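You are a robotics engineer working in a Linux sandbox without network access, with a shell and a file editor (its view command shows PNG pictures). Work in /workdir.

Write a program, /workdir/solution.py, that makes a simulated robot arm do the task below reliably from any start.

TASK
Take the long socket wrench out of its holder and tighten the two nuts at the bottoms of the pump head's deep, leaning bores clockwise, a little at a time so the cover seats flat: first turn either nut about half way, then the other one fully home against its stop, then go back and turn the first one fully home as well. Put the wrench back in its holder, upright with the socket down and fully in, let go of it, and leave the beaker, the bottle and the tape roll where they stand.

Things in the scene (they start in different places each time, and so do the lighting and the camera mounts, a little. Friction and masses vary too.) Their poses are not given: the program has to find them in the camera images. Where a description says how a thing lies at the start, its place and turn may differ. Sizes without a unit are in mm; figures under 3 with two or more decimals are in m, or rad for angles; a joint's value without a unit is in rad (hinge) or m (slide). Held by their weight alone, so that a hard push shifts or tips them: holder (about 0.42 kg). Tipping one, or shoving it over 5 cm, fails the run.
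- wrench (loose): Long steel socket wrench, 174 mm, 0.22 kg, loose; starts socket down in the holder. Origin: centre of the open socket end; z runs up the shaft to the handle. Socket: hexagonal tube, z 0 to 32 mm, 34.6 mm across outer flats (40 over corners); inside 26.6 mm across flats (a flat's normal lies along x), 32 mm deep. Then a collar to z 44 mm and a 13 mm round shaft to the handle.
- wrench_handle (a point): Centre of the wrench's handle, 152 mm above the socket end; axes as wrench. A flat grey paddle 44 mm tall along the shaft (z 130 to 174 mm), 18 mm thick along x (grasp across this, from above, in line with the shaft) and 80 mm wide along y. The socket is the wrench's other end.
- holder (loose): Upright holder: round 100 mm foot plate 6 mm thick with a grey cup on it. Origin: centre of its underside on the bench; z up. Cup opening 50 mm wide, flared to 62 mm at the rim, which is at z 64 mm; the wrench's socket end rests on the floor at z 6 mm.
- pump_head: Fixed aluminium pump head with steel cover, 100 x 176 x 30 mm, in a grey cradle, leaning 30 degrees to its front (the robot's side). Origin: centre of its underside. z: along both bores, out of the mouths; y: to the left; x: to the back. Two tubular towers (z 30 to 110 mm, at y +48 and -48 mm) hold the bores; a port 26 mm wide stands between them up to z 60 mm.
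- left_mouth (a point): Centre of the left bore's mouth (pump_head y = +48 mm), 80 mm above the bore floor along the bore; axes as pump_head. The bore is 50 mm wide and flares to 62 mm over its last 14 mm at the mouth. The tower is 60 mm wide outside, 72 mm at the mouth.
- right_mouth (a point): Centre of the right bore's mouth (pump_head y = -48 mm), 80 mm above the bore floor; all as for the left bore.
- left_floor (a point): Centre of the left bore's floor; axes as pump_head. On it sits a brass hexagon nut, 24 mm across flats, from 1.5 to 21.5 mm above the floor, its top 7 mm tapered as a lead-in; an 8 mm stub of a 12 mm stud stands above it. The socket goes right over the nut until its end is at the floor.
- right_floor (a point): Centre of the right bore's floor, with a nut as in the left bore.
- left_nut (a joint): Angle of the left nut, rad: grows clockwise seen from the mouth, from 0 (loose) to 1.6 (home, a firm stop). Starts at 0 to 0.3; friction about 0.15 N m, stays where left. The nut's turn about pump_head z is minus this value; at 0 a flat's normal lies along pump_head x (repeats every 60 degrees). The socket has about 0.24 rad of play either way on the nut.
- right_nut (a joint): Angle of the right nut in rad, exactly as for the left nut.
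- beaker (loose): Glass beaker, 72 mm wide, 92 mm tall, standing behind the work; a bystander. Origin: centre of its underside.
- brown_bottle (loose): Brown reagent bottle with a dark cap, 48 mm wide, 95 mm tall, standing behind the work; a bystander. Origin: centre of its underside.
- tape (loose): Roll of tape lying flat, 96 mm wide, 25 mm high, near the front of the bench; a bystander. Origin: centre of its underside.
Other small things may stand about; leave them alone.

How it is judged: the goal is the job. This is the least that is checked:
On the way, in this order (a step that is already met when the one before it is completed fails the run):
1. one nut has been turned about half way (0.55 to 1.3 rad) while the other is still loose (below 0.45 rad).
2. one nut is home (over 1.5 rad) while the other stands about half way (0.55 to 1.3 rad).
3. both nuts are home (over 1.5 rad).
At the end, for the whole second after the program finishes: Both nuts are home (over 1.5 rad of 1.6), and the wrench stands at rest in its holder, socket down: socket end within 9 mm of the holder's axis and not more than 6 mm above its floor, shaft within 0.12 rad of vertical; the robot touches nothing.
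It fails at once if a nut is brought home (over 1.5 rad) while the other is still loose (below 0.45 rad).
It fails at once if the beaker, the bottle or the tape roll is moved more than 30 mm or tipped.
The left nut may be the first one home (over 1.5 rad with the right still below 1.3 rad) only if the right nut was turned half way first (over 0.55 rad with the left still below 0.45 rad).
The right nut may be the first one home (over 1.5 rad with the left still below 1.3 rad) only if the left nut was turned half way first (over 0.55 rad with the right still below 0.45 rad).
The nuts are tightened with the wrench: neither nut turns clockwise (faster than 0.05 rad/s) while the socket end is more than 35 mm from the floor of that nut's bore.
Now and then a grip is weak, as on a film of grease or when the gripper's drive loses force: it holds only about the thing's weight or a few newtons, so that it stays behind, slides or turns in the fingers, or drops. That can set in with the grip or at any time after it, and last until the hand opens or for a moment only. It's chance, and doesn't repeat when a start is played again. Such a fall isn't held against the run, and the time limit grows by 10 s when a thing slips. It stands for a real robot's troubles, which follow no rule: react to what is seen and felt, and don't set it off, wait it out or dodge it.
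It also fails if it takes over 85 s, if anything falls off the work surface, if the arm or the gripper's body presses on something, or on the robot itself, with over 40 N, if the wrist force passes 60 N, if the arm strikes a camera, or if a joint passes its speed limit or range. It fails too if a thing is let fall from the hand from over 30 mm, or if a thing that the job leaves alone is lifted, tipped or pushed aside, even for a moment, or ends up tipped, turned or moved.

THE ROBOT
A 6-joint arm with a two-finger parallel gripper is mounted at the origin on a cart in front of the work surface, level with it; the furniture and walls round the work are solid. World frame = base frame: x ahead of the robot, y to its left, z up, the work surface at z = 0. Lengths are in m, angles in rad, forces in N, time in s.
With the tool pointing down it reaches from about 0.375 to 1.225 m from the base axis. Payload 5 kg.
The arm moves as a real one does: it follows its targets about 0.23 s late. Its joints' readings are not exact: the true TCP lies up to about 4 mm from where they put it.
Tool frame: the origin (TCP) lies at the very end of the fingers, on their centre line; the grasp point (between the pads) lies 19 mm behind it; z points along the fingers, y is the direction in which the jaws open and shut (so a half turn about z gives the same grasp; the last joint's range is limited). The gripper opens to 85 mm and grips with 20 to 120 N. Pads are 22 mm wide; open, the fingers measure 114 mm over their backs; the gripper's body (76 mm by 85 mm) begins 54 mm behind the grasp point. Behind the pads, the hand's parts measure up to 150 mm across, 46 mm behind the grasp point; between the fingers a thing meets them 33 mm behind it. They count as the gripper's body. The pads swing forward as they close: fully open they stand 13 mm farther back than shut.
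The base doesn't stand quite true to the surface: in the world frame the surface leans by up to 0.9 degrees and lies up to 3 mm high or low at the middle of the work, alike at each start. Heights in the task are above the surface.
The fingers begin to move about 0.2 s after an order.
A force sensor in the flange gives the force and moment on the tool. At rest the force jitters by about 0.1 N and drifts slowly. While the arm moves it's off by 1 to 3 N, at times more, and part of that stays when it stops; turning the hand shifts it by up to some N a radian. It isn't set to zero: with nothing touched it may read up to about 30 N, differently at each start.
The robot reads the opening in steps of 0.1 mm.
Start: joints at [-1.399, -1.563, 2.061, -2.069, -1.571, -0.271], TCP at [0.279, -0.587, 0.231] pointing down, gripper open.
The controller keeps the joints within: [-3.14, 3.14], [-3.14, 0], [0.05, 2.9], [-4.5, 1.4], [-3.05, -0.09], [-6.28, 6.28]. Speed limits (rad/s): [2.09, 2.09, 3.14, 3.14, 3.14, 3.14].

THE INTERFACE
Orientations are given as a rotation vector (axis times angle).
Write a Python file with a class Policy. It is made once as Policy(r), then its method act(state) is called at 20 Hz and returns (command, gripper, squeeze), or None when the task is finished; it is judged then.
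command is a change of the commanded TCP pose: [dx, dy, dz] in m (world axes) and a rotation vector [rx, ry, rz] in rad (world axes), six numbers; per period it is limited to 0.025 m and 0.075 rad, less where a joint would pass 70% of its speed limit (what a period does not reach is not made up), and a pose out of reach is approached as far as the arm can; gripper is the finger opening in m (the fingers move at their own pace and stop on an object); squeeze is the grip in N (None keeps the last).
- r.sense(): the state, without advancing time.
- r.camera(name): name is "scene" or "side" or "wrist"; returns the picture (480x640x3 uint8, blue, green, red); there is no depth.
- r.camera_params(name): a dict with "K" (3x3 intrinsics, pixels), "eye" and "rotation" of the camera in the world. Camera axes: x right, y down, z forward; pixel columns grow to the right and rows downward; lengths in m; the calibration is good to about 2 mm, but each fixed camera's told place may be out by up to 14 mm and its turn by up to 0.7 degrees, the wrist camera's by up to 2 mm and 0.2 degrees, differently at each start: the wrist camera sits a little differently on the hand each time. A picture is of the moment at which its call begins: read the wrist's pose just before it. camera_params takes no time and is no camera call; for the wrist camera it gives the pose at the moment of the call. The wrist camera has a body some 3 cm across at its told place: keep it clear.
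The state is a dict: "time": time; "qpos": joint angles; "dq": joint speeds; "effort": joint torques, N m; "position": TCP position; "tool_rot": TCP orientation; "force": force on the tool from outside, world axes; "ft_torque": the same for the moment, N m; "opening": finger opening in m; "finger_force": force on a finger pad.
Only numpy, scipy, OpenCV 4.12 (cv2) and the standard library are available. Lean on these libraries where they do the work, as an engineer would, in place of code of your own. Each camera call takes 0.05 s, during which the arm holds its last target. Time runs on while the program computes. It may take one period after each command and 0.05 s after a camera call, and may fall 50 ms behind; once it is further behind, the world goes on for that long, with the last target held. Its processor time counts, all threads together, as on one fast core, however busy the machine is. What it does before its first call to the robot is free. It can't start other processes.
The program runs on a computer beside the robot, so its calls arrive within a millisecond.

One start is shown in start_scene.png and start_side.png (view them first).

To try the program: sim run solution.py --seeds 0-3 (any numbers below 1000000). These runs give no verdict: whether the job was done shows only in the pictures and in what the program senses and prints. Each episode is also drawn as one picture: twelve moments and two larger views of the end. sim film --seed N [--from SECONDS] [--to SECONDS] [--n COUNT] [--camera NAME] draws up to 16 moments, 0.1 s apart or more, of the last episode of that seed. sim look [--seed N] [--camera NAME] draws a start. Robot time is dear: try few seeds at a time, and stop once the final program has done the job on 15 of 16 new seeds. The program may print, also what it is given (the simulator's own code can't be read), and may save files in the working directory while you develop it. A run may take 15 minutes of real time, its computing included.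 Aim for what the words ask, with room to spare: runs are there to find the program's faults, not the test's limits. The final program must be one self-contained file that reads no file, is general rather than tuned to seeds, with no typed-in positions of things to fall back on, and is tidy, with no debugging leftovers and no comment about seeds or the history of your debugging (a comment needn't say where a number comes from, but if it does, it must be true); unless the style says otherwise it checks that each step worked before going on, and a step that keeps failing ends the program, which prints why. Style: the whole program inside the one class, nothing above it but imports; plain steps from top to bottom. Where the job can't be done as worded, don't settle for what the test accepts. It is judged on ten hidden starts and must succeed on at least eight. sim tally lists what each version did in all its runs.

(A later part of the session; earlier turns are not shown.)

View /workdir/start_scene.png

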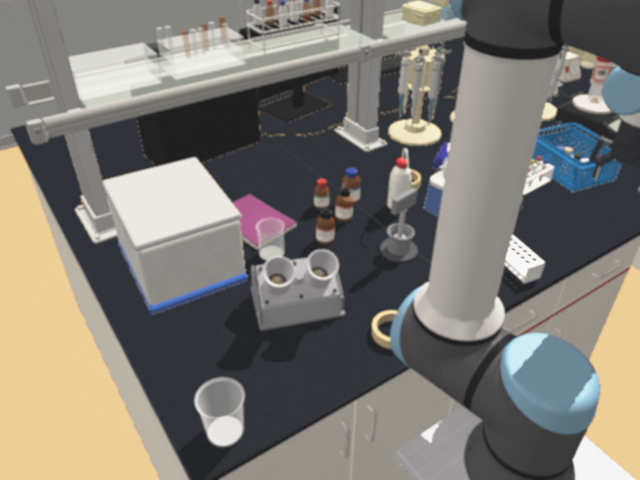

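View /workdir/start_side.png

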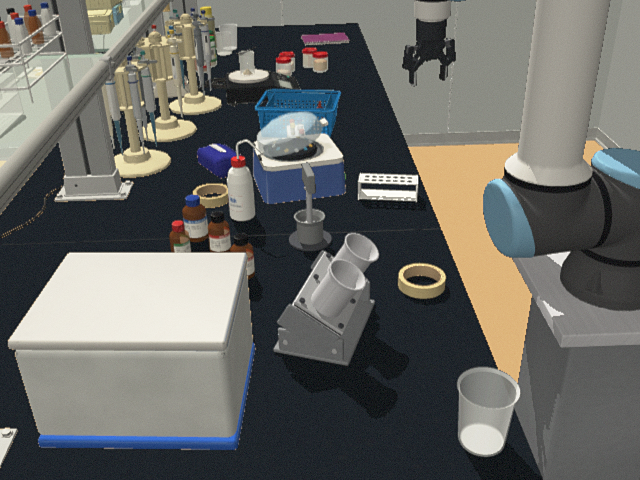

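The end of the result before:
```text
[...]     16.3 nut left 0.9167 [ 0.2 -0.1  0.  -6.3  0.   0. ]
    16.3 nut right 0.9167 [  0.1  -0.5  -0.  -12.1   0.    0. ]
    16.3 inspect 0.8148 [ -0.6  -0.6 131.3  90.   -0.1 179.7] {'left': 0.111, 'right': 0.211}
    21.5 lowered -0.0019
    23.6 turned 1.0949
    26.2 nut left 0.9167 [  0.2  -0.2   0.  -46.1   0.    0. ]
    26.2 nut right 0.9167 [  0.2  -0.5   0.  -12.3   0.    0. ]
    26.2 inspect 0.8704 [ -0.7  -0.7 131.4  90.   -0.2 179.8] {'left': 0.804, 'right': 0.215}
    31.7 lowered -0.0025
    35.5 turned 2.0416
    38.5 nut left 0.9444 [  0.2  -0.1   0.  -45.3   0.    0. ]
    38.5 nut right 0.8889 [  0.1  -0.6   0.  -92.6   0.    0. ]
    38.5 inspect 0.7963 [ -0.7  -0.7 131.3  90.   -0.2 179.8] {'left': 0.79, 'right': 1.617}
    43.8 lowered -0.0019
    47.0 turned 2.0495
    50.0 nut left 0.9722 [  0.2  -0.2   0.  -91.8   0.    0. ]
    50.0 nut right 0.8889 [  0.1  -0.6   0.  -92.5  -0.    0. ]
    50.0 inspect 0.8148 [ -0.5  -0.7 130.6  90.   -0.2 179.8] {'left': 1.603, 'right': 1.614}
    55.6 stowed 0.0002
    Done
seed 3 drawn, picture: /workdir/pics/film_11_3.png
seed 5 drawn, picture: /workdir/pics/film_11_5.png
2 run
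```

```bash
cd /workdir; cat > lg.py <<'E'
import sys,pickle,numpy as np
from scipy.spatial.transform import Rotation as Ro
np.set_printoptions(precision=2,suppress=True,linewidth=200,floatmode='fixed')
D=pickle.load(open('d/r_%s.pkl'%sys.argv[1],'rb')); P=np.linalg.inv(D['pump'] if len(sys.argv)<6 else D['holder'])
for st,tg,g,z,n in [l for l in D['log'] if float(sys.argv[2])<=l[0]['time']<=float(sys.argv[3])][::int(sys.argv[4]) if len(sys.argv)>4 else 1]:
    T=np.eye(4);T[:3,:3]=Ro.from_rotvec(st['tool_rot']).as_matrix();T[:3,3]=st['position']; g=np.eye(4) if g is None else g; z=np.zeros(6) if z is None else z
    a,b=P@T@g,P@tg@g; an=lambda a:2*np.pi/3-np.arctan2(a[1,0],a[0,0])
    print('%.2f'%st['time'],a[:3,3]*1e3,'%.1f'%(b[2,3]*1e3),'a %.2f %.2f'%(an(a),an(b)),'F',P[:3,:3]@(st['force']-z[:3]),'T',P[:3,:3]@(st['ft_torque']-z[3:]),'e6 %.2f o %.1f ff %.0f'%(st['effort'][5],st['opening']*1e3,st['finger_force']),n)
E
python3 lg.py 251011 29 37
```

View /workdir/pics/film_11_5.png

```text
29.04 [ -0.45 -47.92 -53.23] -57.6 a 0.22 0.21 F [-0.43 -0.16 -0.19] T [-0.01  0.01 -0.01] e6 -0.01 o 16.9 ff 98 tighten/lower
29.09 [ -0.45 -47.92 -54.12] -58.4 a 0.22 0.21 F [-0.40 -0.51 -0.46] T [-0.01  0.01 -0.01] e6 -0.00 o 16.9 ff 98 tighten/lower
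29.14 [ -0.44 -47.92 -54.99] -59.2 a 0.22 0.21 F [-0.37 -0.42 -0.03] T [-0.01  0.03 -0.01] e6 -0.01 o 16.9 ff 98 tighten/lower
29.19 [ -0.44 -47.92 -55.83] -60.0 a 0.22 0.21 F [-0.53 -0.36  0.42] T [-0.02  0.00 -0.01] e6 0.00 o 16.9 ff 98 tighten/lower
29.24 [ -0.44 -47.92 -56.65] -60.8 a 0.22 0.21 F [-0.02  0.40  0.19] T [-0.01 -0.00 -0.01] e6 0.00 o 16.9 ff 98 tighten/lower
29.29 [ -0.44 -47.92 -57.47] -61.6 a 0.22 0.21 F [-0.14  0.09  0.08] T [-0.01 -0.00 -0.00] e6 -0.01 o 16.9 ff 98 tighten/lower
29.34 [ -0.43 -47.92 -58.28] -62.4 a 0.22 0.21 F [-0.24 -0.25  0.55] T [-0.01  0.01 -0.01] e6 -0.00 o 16.9 ff 98 tighten/lower
29.39 [ -0.43 -47.92 -59.09] -63.2 a 0.22 0.21 F [-0.71 -0.32  0.22] T [-0.01  0.01 -0.01] e6 0.00 o 16.9 ff 98 tighten/lower
29.44 [ -0.43 -47.92 -59.89] -64.0 a 0.22 0.21 F [-0.45  0.02  0.29] T [-0.01  0.01 -0.01] e6 -0.00 o 16.9 ff 98 tighten/lower
29.49 [ -0.43 -47.92 -60.69] -64.8 a 0.22 0.21 F [-0.21 -0.07  0.52] T [-0.01  0.01 -0.01] e6 0.00 o 16.9 ff 98 tighten/lower
29.54 [ -0.43 -47.91 -61.49] -65.6 a 0.22 0.21 F [-0.17 -0.54 -0.31] T [-0.02  0.01 -0.02] e6 -0.00 o 16.9 ff 98 tighten/lower
29.59 [ -0.43 -47.92 -62.29] -66.4 a 0.22 0.21 F [ 0.14 -0.56  0.52] T [-0.02  0.01 -0.01] e6 -0.00 o 16.9 ff 98 tighten/lower
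29.64 [ -0.43 -47.92 -63.10] -67.2 a 0.22 0.21 F [-0.41 -0.03  0.33] T [-0.02  0.01 -0.01] e6 0.00 o 16.9 ff 98 tighten/lower
29.69 [ -0.43 -47.92 -63.90] -68.0 a 0.22 0.21 F [-0.61 -0.13  0.21] T [-0.02  0.01 -0.01] e6 -0.01 o 16.9 ff 98 tighten/lower
29.74 [ -0.43 -47.92 -64.70] -68.8 a 0.22 0.21 F [-0.81 -0.06  0.53] T [-0.02  0.02 -0.02] e6 -0.00 o 16.9 ff 98 tighten/lower
29.79 [ -0.43 -47.92 -65.49] -69.6 a 0.22 0.21 F [-0.56  0.06  0.39] T [-0.02  0.01 -0.01] e6 0.00 o 16.9 ff 98 tighten/lower
29.84 [ -0.43 -47.92 -66.30] -70.4 a 0.22 0.21 F [-0.31 -0.50  0.73] T [-0.03  0.00 -0.01] e6 -0.00 o 16.9 ff 98 tighten/lower
29.89 [ -0.43 -47.92 -67.09] -71.2 a 0.22 0.21 F [-0.44 -0.45  0.53] T [-0.02  0.00 -0.02] e6 0.00 o 16.9 ff 98 tighten/lower
29.94 [ -0.44 -47.91 -67.90] -72.0 a 0.22 0.21 F [ 0.05 -0.44  0.67] T [-0.03  0.00 -0.02] e6 -0.01 o 16.9 ff 98 tighten/lower
29.99 [ -0.43 -47.92 -68.69] -72.8 a 0.22 0.21 F [ 0.38 -0.23  0.44] T [-0.03 -0.01 -0.01] e6 -0.01 o 16.9 ff 98 tighten/lower
30.04 [ -0.43 -47.92 -69.49] -73.6 a 0.22 0.21 F [ 0.09 -0.50  0.13] T [-0.01 -0.01 -0.01] e6 -0.00 o 16.9 ff 98 tighten/lower
30.09 [ -0.43 -47.92 -70.29] -74.4 a 0.22 0.21 F [0.23 0.43 0.44] T [-0.01 -0.01 -0.00] e6 -0.00 o 16.9 ff 98 tighten/lower
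30.14 [ -0.44 -47.92 -71.09] -75.1 a 0.22 0.21 F [-0.17 -0.30  0.11] T [-0.01  0.01 -0.01] e6 -0.00 o 16.9 ff 98 tighten/lower
30.19 [ -0.43 -47.92 -71.89] -75.8 a 0.22 0.21 F [ 0.02  0.02 -0.00] T [-0.02  0.01 -0.01] e6 0.00 o 16.9 ff 98 tighten/lower
30.24 [ -0.43 -47.92 -72.69] -76.3 a 0.22 0.21 F [ 0.12 -0.08  0.21] T [-0.00  0.01 -0.00] e6 0.00 o 16.9 ff 98 tighten/lower
30.29 [ -0.44 -47.92 -73.47] -76.8 a 0.22 0.21 F [0.20 0.15 0.44] T [ 0.00  0.01 -0.00] e6 -0.01 o 16.9 ff 98 tighten/lower
30.34 [ -0.44 -47.92 -74.21] -77.2 a 0.22 0.21 F [-0.06  0.13  0.10] T [ 0.01  0.00 -0.00] e6 -0.01 o 16.9 ff 98 tighten/lower
30.39 [ -0.44 -47.92 -74.91] -77.6 a 0.22 0.21 F [-0.05  0.42  0.30] T [-0.01 -0.00  0.00] e6 -0.00 o 16.9 ff 98 tighten/lower
30.44 [ -0.45 -47.92 -75.54] -77.9 a 0.22 0.21 F [ 0.22 -0.26  0.51] T [-0.01 -0.01 -0.00] e6 -0.01 o 16.9 ff 98 tighten/lower
30.49 [ -0.45 -47.91 -76.11] -78.2 a 0.22 0.21 F [ 0.10 -0.32  0.16] T [ 0.00 -0.01  0.00] e6 -0.02 o 16.9 ff 98 tighten/lower
30.54 [ -0.45 -47.91 -76.61] -78.4 a 0.22 0.21 F [0.44 0.06 0.08] T [-0.00  0.00 -0.00] e6 -0.01 o 16.9 ff 98 tighten/lower
30.59 [ -0.45 -47.91 -77.06] -78.7 a 0.22 0.21 F [0.33 0.12 0.46] T [-0.00 -0.00  0.00] e6 -0.01 o 16.9 ff 98 tighten/lower
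30.64 [ -0.45 -47.91 -77.45] -78.9 a 0.22 0.21 F [ 0.37 -0.09  0.41] T [-0.01 -0.00 -0.00] e6 -0.00 o 16.9 ff 98 tighten/lower
30.69 [ -0.45 -47.91 -77.81] -79.2 a 0.22 0.21 F [0.09 0.07 0.29] T [-0.01  0.01 -0.00] e6 -0.01 o 16.9 ff 98 tighten/lower
30.74 [ -0.44 -47.92 -78.12] -79.4 a 0.22 0.21 F [ 0.27 -0.04 -0.01] T [-0.00  0.00 -0.01] e6 -0.00 o 16.9 ff 98 tighten/lower
30.79 [ -0.44 -47.92 -78.41] -79.7 a 0.22 0.21 F [-0.07 -0.12  0.02] T [-0.00  0.01 -0.00] e6 -0.01 o 16.9 ff 98 tighten/lower
30.84 [ -0.44 -47.91 -78.69] -79.9 a 0.22 0.21 F [-0.03 -0.36  0.21] T [-0.00  0.00 -0.00] e6 -0.00 o 16.9 ff 98 tighten/lower
30.89 [ -0.44 -47.92 -78.96] -80.2 a 0.22 0.21 F [-0.06 -0.36  0.21] T [-0.00  0.01 -0.01] e6 -0.01 o 16.9 ff 98 tighten/lower
30.94 [ -0.44 -47.91 -79.22] -80.4 a 0.22 0.21 F [-0.15  0.01 -0.12] T [ 0.00  0.02 -0.01] e6 -0.00 o 16.9 ff 98 tighten/lower
30.99 [ -0.44 -47.92 -79.48] -80.7 a 0.22 0.21 F [-0.31 -0.20  0.08] T [ 0.00  0.02 -0.01] e6 -0.00 o 16.9 ff 98 tighten/lower
31.04 [ -0.44 -47.91 -79.74] -80.9 a 0.22 0.21 F [-0.06 -0.10 -0.03] T [0.01 0.00 0.00] e6 -0.00 o 16.9 ff 98 tighten/lower
31.09 [ -0.44 -47.91 -79.99] -81.2 a 0.22 0.21 F [-0.01  0.02  0.12] T [-0.00  0.01 -0.01] e6 -0.01 o 16.9 ff 98 tighten/lower
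31.14 [ -0.43 -47.92 -80.24] -81.4 a 0.22 0.21 F [-0.04  0.16  0.39] T [-0.00  0.01 -0.01] e6 -0.01 o 16.9 ff 98 tighten/lower
31.19 [ -0.44 -47.92 -80.49] -81.7 a 0.22 0.21 F [-0.21 -0.31  0.24] T [-0.00  0.01 -0.00] e6 -0.01 o 16.9 ff 98 tighten/lower
31.24 [ -0.44 -47.91 -80.75] -81.9 a 0.22 0.21 F [-0.05 -0.61  0.33] T [-0.02  0.00 -0.01] e6 -0.00 o 16.9 ff 98 tighten/lower
31.29 [ -0.44 -47.91 -80.99] -82.2 a 0.22 0.21 F [-0.01 -0.31  0.57] T [-0.01  0.01 -0.01] e6 -0.00 o 16.9 ff 98 tighten/lower
31.34 [ -0.44 -47.91 -81.24] -82.4 a 0.22 0.21 F [ 0.21 -0.30  0.32] T [-0.02  0.00 -0.00] e6 -0.00 o 16.9 ff 98 tighten/lower
31.39 [ -0.44 -47.91 -81.49] -82.7 a 0.22 0.21 F [ 0.02 -0.18  0.26] T [-0.01  0.01 -0.01] e6 0.00 o 16.9 ff 98 tighten/lower
31.44 [ -0.43 -47.91 -81.74] -82.9 a 0.22 0.21 F [ 0.21 -0.23  0.16] T [-0.01  0.01 -0.01] e6 -0.00 o 16.9 ff 98 tighten/lower
31.49 [ -0.44 -47.91 -81.99] -83.2 a 0.22 0.21 F [-0.17 -0.23 -0.14] T [-0.01  0.01 -0.01] e6 -0.01 o 16.9 ff 98 tighten/lower
31.54 [ -0.43 -47.92 -82.24] -83.4 a 0.22 0.21 F [-0.17 -0.35  1.03] T [-0.02  0.02 -0.02] e6 0.00 o 16.9 ff 98 tighten/lower
31.59 [ -0.13 -47.99 -82.36] -83.2 a 0.21 0.21 F [-1.78 -0.45 12.48] T [ 0.12  0.64 -0.00] e6 0.02 o 16.9 ff 99 tighten/lower
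31.64 [  0.23 -48.08 -82.43] -82.9 a 0.21 0.21 F [-4.41 -0.35 24.42] T [0.34 1.72 0.01] e6 0.02 o 16.9 ff 101 tighten/lower
31.69 [  0.59 -48.15 -82.46] -81.8 a 0.21 0.21 F [-4.69  0.05 28.93] T [ 0.44  1.86 -0.01] e6 0.01 o 16.9 ff 102 tighten/lower
31.74 [  0.82 -48.18 -82.46] -81.8 a 0.21 0.22 F [-4.89  0.12 30.07] T [ 0.47  1.93 -0.01] e6 -0.01 o 16.9 ff 102 tighten/turn
31.79 [  0.85 -48.18 -82.42] -81.8 a 0.21 0.24 F [-4.10 -0.05 22.99] T [ 0.33  1.57 -0.01] e6 0.08 o 16.9 ff 101 tighten/turn
31.84 [  0.70 -48.18 -82.30] -81.8 a 0.22 0.25 F [-1.64 -0.26 13.71] T [0.18 0.86 0.02] e6 0.56 o 16.9 ff 99 tighten/turn
31.89 [  0.47 -48.14 -82.24] -81.8 a 0.22 0.26 F [-0.87 -0.63  6.45] T [ 0.03  0.35 -0.01] e6 0.62 o 16.9 ff 98 tighten/turn
31.94 [  0.28 -48.10 -82.19] -81.8 a 0.22 0.28 F [ 0.17 -0.64  1.70] T [-0.11  0.06 -0.00] e6 0.60 o 16.9 ff 98 tighten/turn
31.99 [  0.12 -48.06 -82.15] -81.8 a 0.23 0.30 F [ 0.14 -0.38  0.09] T [-0.01  0.02 -0.01] e6 0.57 o 16.9 ff 98 tighten/turn
32.04 [  0.03 -48.03 -82.12] -81.8 a 0.24 0.33 F [-0.17 -0.28  0.36] T [-0.02  0.01 -0.01] e6 0.57 o 16.9 ff 98 tighten/turn
32.09 [ -0.00 -48.03 -82.10] -81.8 a 0.25 0.35 F [-0.57 -0.55  0.17] T [-0.02  0.01  0.00] e6 0.57 o 16.9 ff 98 tighten/turn
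32.14 [  0.01 -48.03 -82.04] -81.8 a 0.27 0.38 F [-0.13 -1.19 -0.11] T [-0.04  0.01  0.01] e6 0.62 o 16.9 ff 98 tighten/turn
32.19 [  0.04 -48.04 -82.00] -81.8 a 0.28 0.42 F [-0.08 -0.31 -0.41] T [-0.02  0.01  0.01] e6 0.67 o 16.9 ff 98 tighten/turn
32.24 [  0.05 -48.04 -81.98] -81.8 a 0.30 0.46 F [ 0.28 -0.10 -0.08] T [-0.01  0.02  0.02] e6 0.75 o 16.9 ff 98 tighten/turn
32.29 [  0.05 -48.04 -81.96] -81.8 a 0.33 0.50 F [ 0.49 -0.43  0.02] T [-0.04  0.01  0.02] e6 0.86 o 16.9 ff 98 tighten/turn
32.34 [  0.06 -48.04 -81.95] -81.8 a 0.35 0.55 F [ 1.25 -0.45  0.14] T [-0.04  0.00  0.03] e6 0.96 o 16.9 ff 98 tighten/turn
32.39 [  0.06 -48.04 -81.95] -81.8 a 0.38 0.59 F [-0.27 -0.48 -0.59] T [0.11 0.06 0.05] e6 0.98 o 16.9 ff 98 tighten/turn
32.44 [  0.03 -47.99 -81.96] -81.8 a 0.42 0.64 F [ 0.16  1.05 -0.08] T [0.28 0.09 0.06] e6 0.79 o 16.9 ff 98 tighten/turn
32.49 [  0.01 -47.95 -81.96] -81.8 a 0.46 0.68 F [0.47 0.00 0.14] T [0.44 0.00 0.08] e6 0.56 o 16.9 ff 98 tighten/turn
32.54 [  0.03 -47.92 -81.96] -81.8 a 0.50 0.73 F [0.10 0.54 0.41] T [ 0.58 -0.04  0.12] e6 0.40 o 16.9 ff 98 tighten/turn
32.59 [  0.03 -47.91 -81.96] -81.8 a 0.54 0.77 F [ 0.60 -0.33  0.03] T [ 0.39 -0.03  0.25] e6 0.41 o 16.9 ff 98 tighten/turn
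32.64 [  0.05 -47.94 -81.95] -81.8 a 0.58 0.82 F [-0.27 -0.83 -0.28] T [ 0.29 -0.01  0.31] e6 0.37 o 16.9 ff 98 tighten/turn
32.69 [  0.04 -47.96 -81.95] -81.8 a 0.62 0.86 F [-0.41 -1.09  0.30] T [ 0.19 -0.01  0.35] e6 0.29 o 16.9 ff 98 tighten/turn
32.74 [  0.04 -47.98 -81.95] -81.8 a 0.67 0.91 F [-0.63 -1.15 -1.23] T [0.10 0.02 0.36] e6 0.25 o 16.9 ff 98 tighten/turn
32.79 [  0.04 -47.99 -81.95] -81.8 a 0.71 0.95 F [ 0.36 -1.99 -1.38] T [0.03 0.05 0.38] e6 0.22 o 16.9 ff 98 tighten/turn
32.84 [  0.03 -48.01 -81.95] -81.8 a 0.76 1.00 F [-0.06 -1.45 -1.63] T [-0.05  0.07  0.42] e6 0.19 o 16.9 ff 98 tighten/turn
32.89 [  0.03 -48.03 -81.95] -81.8 a 0.80 1.04 F [-0.97 -2.75 -0.42] T [-0.14  0.11  0.43] e6 0.19 o 16.9 ff 98 tighten/turn
32.94 [  0.02 -48.04 -81.95] -81.8 a 0.85 1.09 F [-0.53 -2.53 -0.64] T [-0.21  0.15  0.45] e6 0.18 o 16.9 ff 98 tighten/turn
32.99 [  0.01 -48.06 -81.95] -81.8 a 0.89 1.13 F [-0.66 -2.30  0.33] T [-0.28  0.19  0.48] e6 0.17 o 16.9 ff 98 tighten/turn
33.04 [  0.01 -48.08 -81.95] -81.8 a 0.94 1.18 F [-1.30 -3.71 -0.68] T [-0.39  0.24  0.52] e6 0.17 o 16.9 ff 98 tighten/turn
33.09 [ -0.00 -48.10 -81.96] -81.8 a 0.98 1.22 F [-1.32 -3.80  0.27] T [-0.43  0.30  0.54] e6 0.17 o 16.9 ff 98 tighten/turn
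33.14 [ -0.02 -48.11 -81.96] -81.8 a 1.03 1.27 F [-1.67 -4.56  0.54] T [-0.52  0.35  0.56] e6 0.17 o 16.9 ff 98 tighten/turn
33.19 [ -0.03 -48.12 -81.96] -81.8 a 1.07 1.31 F [-1.55 -4.58 -0.20] T [-0.59  0.41  0.59] e6 0.17 o 16.9 ff 98 tighten/turn
33.24 [ -0.04 -48.14 -81.96] -81.8 a 1.12 1.36 F [-1.67 -3.44  1.43] T [-0.63  0.49  0.62] e6 0.17 o 16.9 ff 98 tighten/turn
33.29 [ -0.05 -48.15 -81.96] -81.8 a 1.16 1.40 F [-1.83 -4.95  1.75] T [-0.71  0.55  0.65] e6 0.17 o 16.9 ff 98 tighten/turn
33.34 [ -0.06 -48.17 -81.96] -81.8 a 1.21 1.45 F [-2.73 -4.41  1.54] T [-0.75  0.64  0.67] e6 0.16 o 16.9 ff 98 tighten/turn
33.39 [ -0.08 -48.17 -81.97] -81.8 a 1.25 1.49 F [-3.54 -5.76  2.65] T [-0.81  0.72  0.70] e6 0.17 o 16.9 ff 98 tighten/turn
33.44 [ -0.09 -48.18 -81.97] -81.8 a 1.30 1.54 F [-3.64 -5.96  3.03] T [-0.87  0.79  0.74] e6 0.17 o 16.9 ff 98 tighten/turn
33.49 [ -0.10 -48.19 -81.97] -81.8 a 1.34 1.58 F [-4.07 -5.47  2.84] T [-0.91  0.90  0.75] e6 0.16 o 16.9 ff 98 tighten/turn
33.54 [ -0.12 -48.20 -81.98] -81.8 a 1.39 1.61 F [-4.00 -6.33  3.49] T [-0.96  0.97  0.78] e6 0.08 o 16.9 ff 98 tighten/turn
33.59 [ -0.13 -48.21 -81.98] -81.8 a 1.43 1.63 F [-3.36 -5.66  3.00] T [-0.99  1.08  0.81] e6 -0.25 o 16.9 ff 98 tighten/turn
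33.64 [ -0.16 -48.21 -81.99] -81.8 a 1.47 1.66 F [-3.91 -6.07  3.27] T [-1.03  1.15  0.84] e6 -0.53 o 16.9 ff 98 tighten/turn
33.69 [ -0.17 -48.22 -81.99] -81.8 a 1.51 1.68 F [-4.94 -6.07  3.81] T [-1.04  1.22  0.86] e6 -0.70 o 16.9 ff 98 tighten/turn
33.74 [ -0.19 -48.23 -81.99] -81.8 a 1.55 1.69 F [-4.42 -6.51  3.84] T [-1.04  1.29  0.87] e6 -0.77 o 16.9 ff 98 tighten/turn
33.79 [ -0.21 -48.24 -81.99] -81.8 a 1.58 1.71 F [-4.98 -7.42  4.02] T [-1.05  1.34  0.91] e6 -0.77 o 16.9 ff 98 tighten/turn
33.84 [ -0.23 -48.26 -81.99] -81.8 a 1.61 1.72 F [-5.83 -6.36  4.65] T [-1.04  1.38  0.91] e6 -0.73 o 16.9 ff 98 tighten/turn
33.89 [ -0.26 -48.26 -81.99] -81.8 a 1.64 1.73 F [-6.15 -6.32  4.44] T [-1.03  1.42  0.91] e6 -0.67 o 16.9 ff 99 tighten/turn
33.94 [ -0.28 -48.28 -82.00] -81.8 a 1.66 1.74 F [-5.49 -6.48  4.78] T [-1.01  1.42  0.94] e6 -0.58 o 16.9 ff 99 tighten/turn
33.99 [ -0.30 -48.29 -81.99] -81.8 a 1.68 1.75 F [-5.29 -6.12  4.68] T [-0.97  1.39  0.94] e6 -0.50 o 16.9 ff 98 tighten/turn
34.04 [ -0.33 -48.31 -81.99] -81.8 a 1.69 1.76 F [-5.34 -5.94  4.90] T [-0.92  1.36  0.94] e6 -0.35 o 16.9 ff 98 tighten/turn
34.09 [ -0.35 -48.32 -81.99] -81.8 a 1.71 1.77 F [-5.31 -5.42  4.24] T [-0.88  1.31  0.94] e6 -0.22 o 16.9 ff 98 tighten/turn
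34.14 [ -0.37 -48.33 -81.99] -81.8 a 1.72 1.78 F [-5.26 -5.59  3.69] T [-0.84  1.24  0.96] e6 -0.10 o 16.9 ff 98 tighten/turn
34.19 [ -0.39 -48.34 -81.99] -81.8 a 1.73 1.79 F [-4.98 -5.66  4.18] T [-0.83  1.20  0.97] e6 -0.01 o 16.9 ff 98 tighten/turn
34.24 [ -0.42 -48.35 -81.99] -81.8 a 1.75 1.80 F [-4.83 -5.16  3.50] T [-0.78  1.17  0.97] e6 0.03 o 16.9 ff 98 tighten/turn
34.29 [ -0.44 -48.37 -81.99] -81.8 a 1.76 1.81 F [-4.89 -5.25  3.45] T [-0.75  1.13  0.98] e6 0.08 o 16.9 ff 98 tighten/turn
34.34 [ -0.46 -48.38 -81.99] -81.8 a 1.77 1.82 F [-5.04 -5.16  3.47] T [-0.73  1.12  0.98] e6 0.11 o 16.9 ff 98 tighten/turn
34.39 [ -0.47 -48.38 -81.99] -81.8 a 1.78 1.83 F [-5.46 -5.41  3.28] T [-0.71  1.11  0.98] e6 0.12 o 16.9 ff 98 tighten/turn
34.44 [ -0.49 -48.39 -81.98] -81.8 a 1.79 1.84 F [-5.83 -5.45  2.86] T [-0.70  1.11  0.98] e6 0.14 o 16.9 ff 98 tighten/turn
34.49 [ -0.50 -48.40 -81.98] -81.8 a 1.80 1.85 F [-4.91 -5.22  3.08] T [-0.69  1.08  1.00] e6 0.14 o 16.9 ff 98 tighten/turn
34.54 [ -0.51 -48.41 -81.98] -81.8 a 1.81 1.86 F [-5.10 -4.94  3.18] T [-0.68  1.10  1.01] e6 0.16 o 16.9 ff 98 tighten/turn
34.59 [ -0.52 -48.41 -81.98] -81.8 a 1.82 1.87 F [-5.20 -5.23  2.95] T [-0.67  1.10  1.01] e6 0.15 o 16.9 ff 98 tighten/turn
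34.64 [ -0.53 -48.41 -81.99] -81.8 a 1.83 1.88 F [-5.28 -5.28  3.15] T [-0.66  1.12  1.01] e6 0.16 o 16.9 ff 98 tighten/turn
34.69 [ -0.54 -48.42 -81.98] -81.8 a 1.84 1.89 F [-5.06 -5.29  3.16] T [-0.66  1.14  1.01] e6 0.15 o 16.9 ff 98 tighten/turn
34.74 [ -0.55 -48.42 -81.99] -81.8 a 1.85 1.90 F [-5.50 -5.61  3.36] T [-0.65  1.16  1.02] e6 0.16 o 16.9 ff 98 tighten/turn
34.79 [ -0.56 -48.42 -81.99] -81.8 a 1.86 1.91 F [-5.40 -5.52  3.20] T [-0.65  1.17  1.03] e6 0.16 o 16.9 ff 98 tighten/turn
34.84 [ -0.57 -48.43 -81.99] -81.8 a 1.87 1.92 F [-5.68 -5.47  3.08] T [-0.64  1.18  1.03] e6 0.15 o 16.9 ff 98 tighten/turn
34.89 [ -0.57 -48.43 -81.99] -81.8 a 1.88 1.93 F [-5.38 -5.32  3.99] T [-0.66  1.20  1.05] e6 0.15 o 16.9 ff 98 tighten/turn
34.94 [ -0.59 -48.43 -81.99] -81.8 a 1.89 1.94 F [-5.77 -5.67  3.29] T [-0.65  1.21  1.05] e6 0.15 o 16.9 ff 98 tighten/turn
34.99 [ -0.60 -48.44 -81.99] -81.8 a 1.90 1.95 F [-5.75 -4.95  3.24] T [-0.63  1.23  1.05] e6 0.16 o 16.9 ff 98 tighten/turn
35.04 [ -0.61 -48.44 -81.99] -81.8 a 1.91 1.96 F [-5.94 -4.72  3.68] T [-0.61  1.24  1.05] e6 0.15 o 16.9 ff 98 tighten/turn
35.09 [ -0.62 -48.44 -81.99] -81.8 a 1.92 1.97 F [-6.26 -4.88  3.23] T [-0.62  1.26  1.10] e6 0.18 o 16.9 ff 98 tighten/turn
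35.14 [ -0.66 -48.43 -82.01] -81.8 a 1.93 1.98 F [-5.58 -4.92  2.10] T [-0.61  1.11  1.13] e6 0.25 o 16.9 ff 98 tighten/turn
35.19 [ -0.69 -48.43 -82.02] -81.8 a 1.94 1.99 F [-5.51 -5.03  1.06] T [-0.63  1.04  1.17] e6 0.27 o 16.9 ff 98 tighten/turn
35.24 [ -0.72 -48.43 -82.03] -81.8 a 1.95 2.00 F [-5.59 -5.39  0.98] T [-0.63  1.04  1.23] e6 0.29 o 16.9 ff 98 tighten/turn
35.29 [ -0.74 -48.42 -82.04] -81.8 a 1.96 2.01 F [-5.37 -5.47  0.91] T [-0.62  1.02  1.25] e6 0.34 o 16.9 ff 98 tighten/turn
35.34 [ -0.76 -48.42 -82.05] -81.8 a 1.97 2.02 F [-5.66 -5.17  0.88] T [-0.62  1.02  1.26] e6 0.31 o 16.9 ff 98 tighten/turn
35.39 [ -0.77 -48.43 -82.05] -81.8 a 1.98 2.03 F [-5.51 -4.92  0.94] T [-0.63  1.03  1.32] e6 0.36 o 16.9 ff 98 tighten/turn
35.44 [ -0.78 -48.42 -82.05] -81.8 a 1.99 2.04 F [-5.27 -4.87  0.72] T [-0.62  1.03  1.32] e6 0.35 o 16.9 ff 98 tighten/turn
35.49 [ -0.80 -48.43 -82.06] -81.8 a 2.00 2.03 F [-5.53 -5.28  0.54] T [-0.62  1.07  1.28] e6 0.34 o 16.9 ff 98 tighten/turn/carry/move
35.54 [ -0.80 -48.42 -82.06] -81.8 a 2.01 1.99 F [-5.44 -5.09  0.42] T [-0.61  1.06  1.36] e6 0.17 o 16.9 ff 98 tighten/turn/carry/move
35.59 [ -0.81 -48.42 -82.06] -81.8 a 2.02 1.94 F [-5.98 -5.21  0.85] T [-0.63  1.06  1.38] e6 -0.96 o 16.9 ff 98 tighten/turn/carry/move
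35.64 [ -0.82 -48.42 -82.06] -81.8 a 2.02 1.88 F [-5.88 -5.03  0.96] T [-0.64  1.09  1.32] e6 -1.82 o 16.9 ff 98 tighten/turn/carry/move
35.69 [ -0.82 -48.42 -82.06] -81.8 a 2.01 1.82 F [-5.86 -4.73  1.28] T [-0.56  1.05  1.03] e6 -2.88 o 16.9 ff 98 tighten/turn/carry/move
35.74 [ -0.82 -48.41 -82.06] -81.8 a 1.99 1.76 F [-5.65 -4.78  0.17] T [-0.55  0.94  1.04] e6 -2.87 o 16.9 ff 98 tighten/turn/carry/move
35.79 [ -0.83 -48.41 -82.07] -81.8 a 1.96 1.71 F [-5.14 -4.91 -0.51] T [-0.54  0.85  0.96] e6 -2.39 o 16.9 ff 98 tighten/turn/carry/move
35.84 [ -0.81 -48.40 -82.07] -81.8 a 1.92 1.67 F [-4.09 -5.53 -0.08] T [-0.53  0.76  0.93] e6 -1.54 o 16.9 ff 98 tighten/turn/carry/move
35.89 [ -0.77 -48.40 -82.05] -81.8 a 1.88 1.66 F [-4.02 -4.12 -0.09] T [-0.49  0.67  0.89] e6 -0.49 o 16.9 ff 98 tighten/turn/carry/move
35.94 [ -0.71 -48.40 -82.03] -80.8 a 1.83 1.66 F [-3.38 -4.77  0.63] T [-0.36  0.46  0.85] e6 0.73 o 16.9 ff 98 tighten/carry/move
35.99 [ -0.61 -48.38 -81.99] -77.9 a 1.78 1.66 F [-3.47 -4.68 -0.05] T [-0.26  0.24  0.83] e6 1.94 o 16.9 ff 98 tighten/carry/move
36.04 [ -0.52 -48.40 -81.89] -73.5 a 1.75 1.66 F [-2.46 -3.10 -0.70] T [-0.25  0.11  0.80] e6 2.37 o 16.9 ff 98 tighten/carry/move
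36.09 [ -0.50 -48.43 -81.51] -67.8 a 1.72 1.66 F [-2.36 -3.87 -0.74] T [-0.23  0.09  0.79] e6 1.96 o 16.9 ff 98 tighten/carry/move
36.14 [ -0.56 -48.41 -80.55] -60.9 a 1.70 1.66 F [-2.50 -3.47 -1.41] T [-0.23  0.10  0.77] e6 1.43 o 16.9 ff 98 tighten/carry/move
36.19 [ -0.62 -48.41 -78.66] -53.2 a 1.69 1.66 F [-2.21 -4.38 -1.11] T [-0.24  0.10  0.77] e6 0.97 o 16.9 ff 98 tighten/carry/move
36.24 [ -0.64 -48.41 -75.71] -44.9 a 1.68 1.66 F [-2.09 -3.91 -0.38] T [-0.23  0.09  0.77] e6 0.62 o 16.9 ff 98 tighten/carry/move
36.29 [ -0.61 -48.44 -71.64] -36.2 a 1.67 1.66 F [-2.42 -4.10 -1.03] T [-0.22  0.09  0.76] e6 0.37 o 16.9 ff 98 tighten/carry/move
36.34 [ -0.54 -48.48 -66.51] -27.4 a 1.67 1.66 F [-2.43 -3.87 -0.67] T [-0.24  0.10  0.76] e6 0.20 o 16.9 ff 98 tighten/carry/move
36.39 [ -0.42 -48.54 -60.43] -18.7 a 1.66 1.66 F [-1.69 -4.82 -1.36] T [-0.24  0.10  0.76] e6 0.10 o 16.9 ff 98 tighten/carry/move
36.44 [ -0.27 -48.61 -53.56] -10.3 a 1.66 1.66 F [-1.66 -4.37 -0.72] T [-0.24  0.09  0.76] e6 0.04 o 16.9 ff 98 tighten/carry/move
36.49 [ -0.12 -48.68 -46.08] -2.6 a 1.66 1.66 F [-2.34 -3.71 -0.71] T [-0.23  0.10  0.75] e6 0.01 o 16.9 ff 98 tighten/carry/move
36.54 [  0.02 -48.75 -38.22] 4.2 a 1.66 1.66 F [-1.61 -3.93  0.35] T [-0.24  0.09  0.75] e6 0.01 o 16.9 ff 98 tighten/carry/move
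36.59 [  0.14 -48.81 -30.16] 10.0 a 1.66 1.66 F [-2.16 -4.68  1.46] T [-0.23  0.09  0.75] e6 0.01 o 16.9 ff 98 tighten/carry/move
36.64 [  0.24 -48.85 -22.17] 14.4 a 1.66 1.66 F [-2.91 -4.33  0.74] T [-0.22  0.08  0.75] e6 0.04 o 16.9 ff 98 tighten/carry/move
36.69 [  0.29 -48.86 -14.45] 17.2 a 1.66 1.66 F [-2.99 -4.75 -0.27] T [-0.25  0.09  0.76] e6 0.08 o 16.9 ff 98 tighten/carry/move
36.74 [  0.31 -48.86  -7.26] 18.2 a 1.66 1.66 F [-3.29 -4.15  0.41] T [-0.23  0.09  0.75] e6 0.12 o 16.9 ff 98 tighten/carry/move
36.79 [  0.30 -48.83  -0.83] 18.3 a 1.66 1.65 F [-2.80 -4.93  0.97] T [-0.24  0.11  0.75] e6 0.18 o 16.9 ff 98 tighten/inspect/carry/move
36.84 [  0.27 -48.78   4.60] 18.6 a 1.66 1.64 F [-3.04 -4.05  0.92] T [-0.24  0.09  0.75] e6 0.19 o 16.9 ff 98 tighten/inspect/carry/move
36.89 [  0.22 -48.70   8.83] 18.9 a 1.66 1.61 F [-3.11 -4.39  0.81] T [-0.25  0.13  0.74] e6 -0.05 o 16.9 ff 98 tighten/inspect/carry/move
36.94 [  0.25 -48.50  11.91] 19.4 a 1.66 1.58 F [-2.41 -4.69  0.36] T [-0.25  0.14  0.74] e6 -0.49 o 16.9 ff 98 tighten/inspect/carry/move
36.99 [  0.46 -48.04  14.07] 20.0 a 1.65 1.53 F [-2.73 -3.98 -0.07] T [-0.26  0.15  0.74] e6 -0.84 o 16.9 ff 98 tighten/inspect/carry/move
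```

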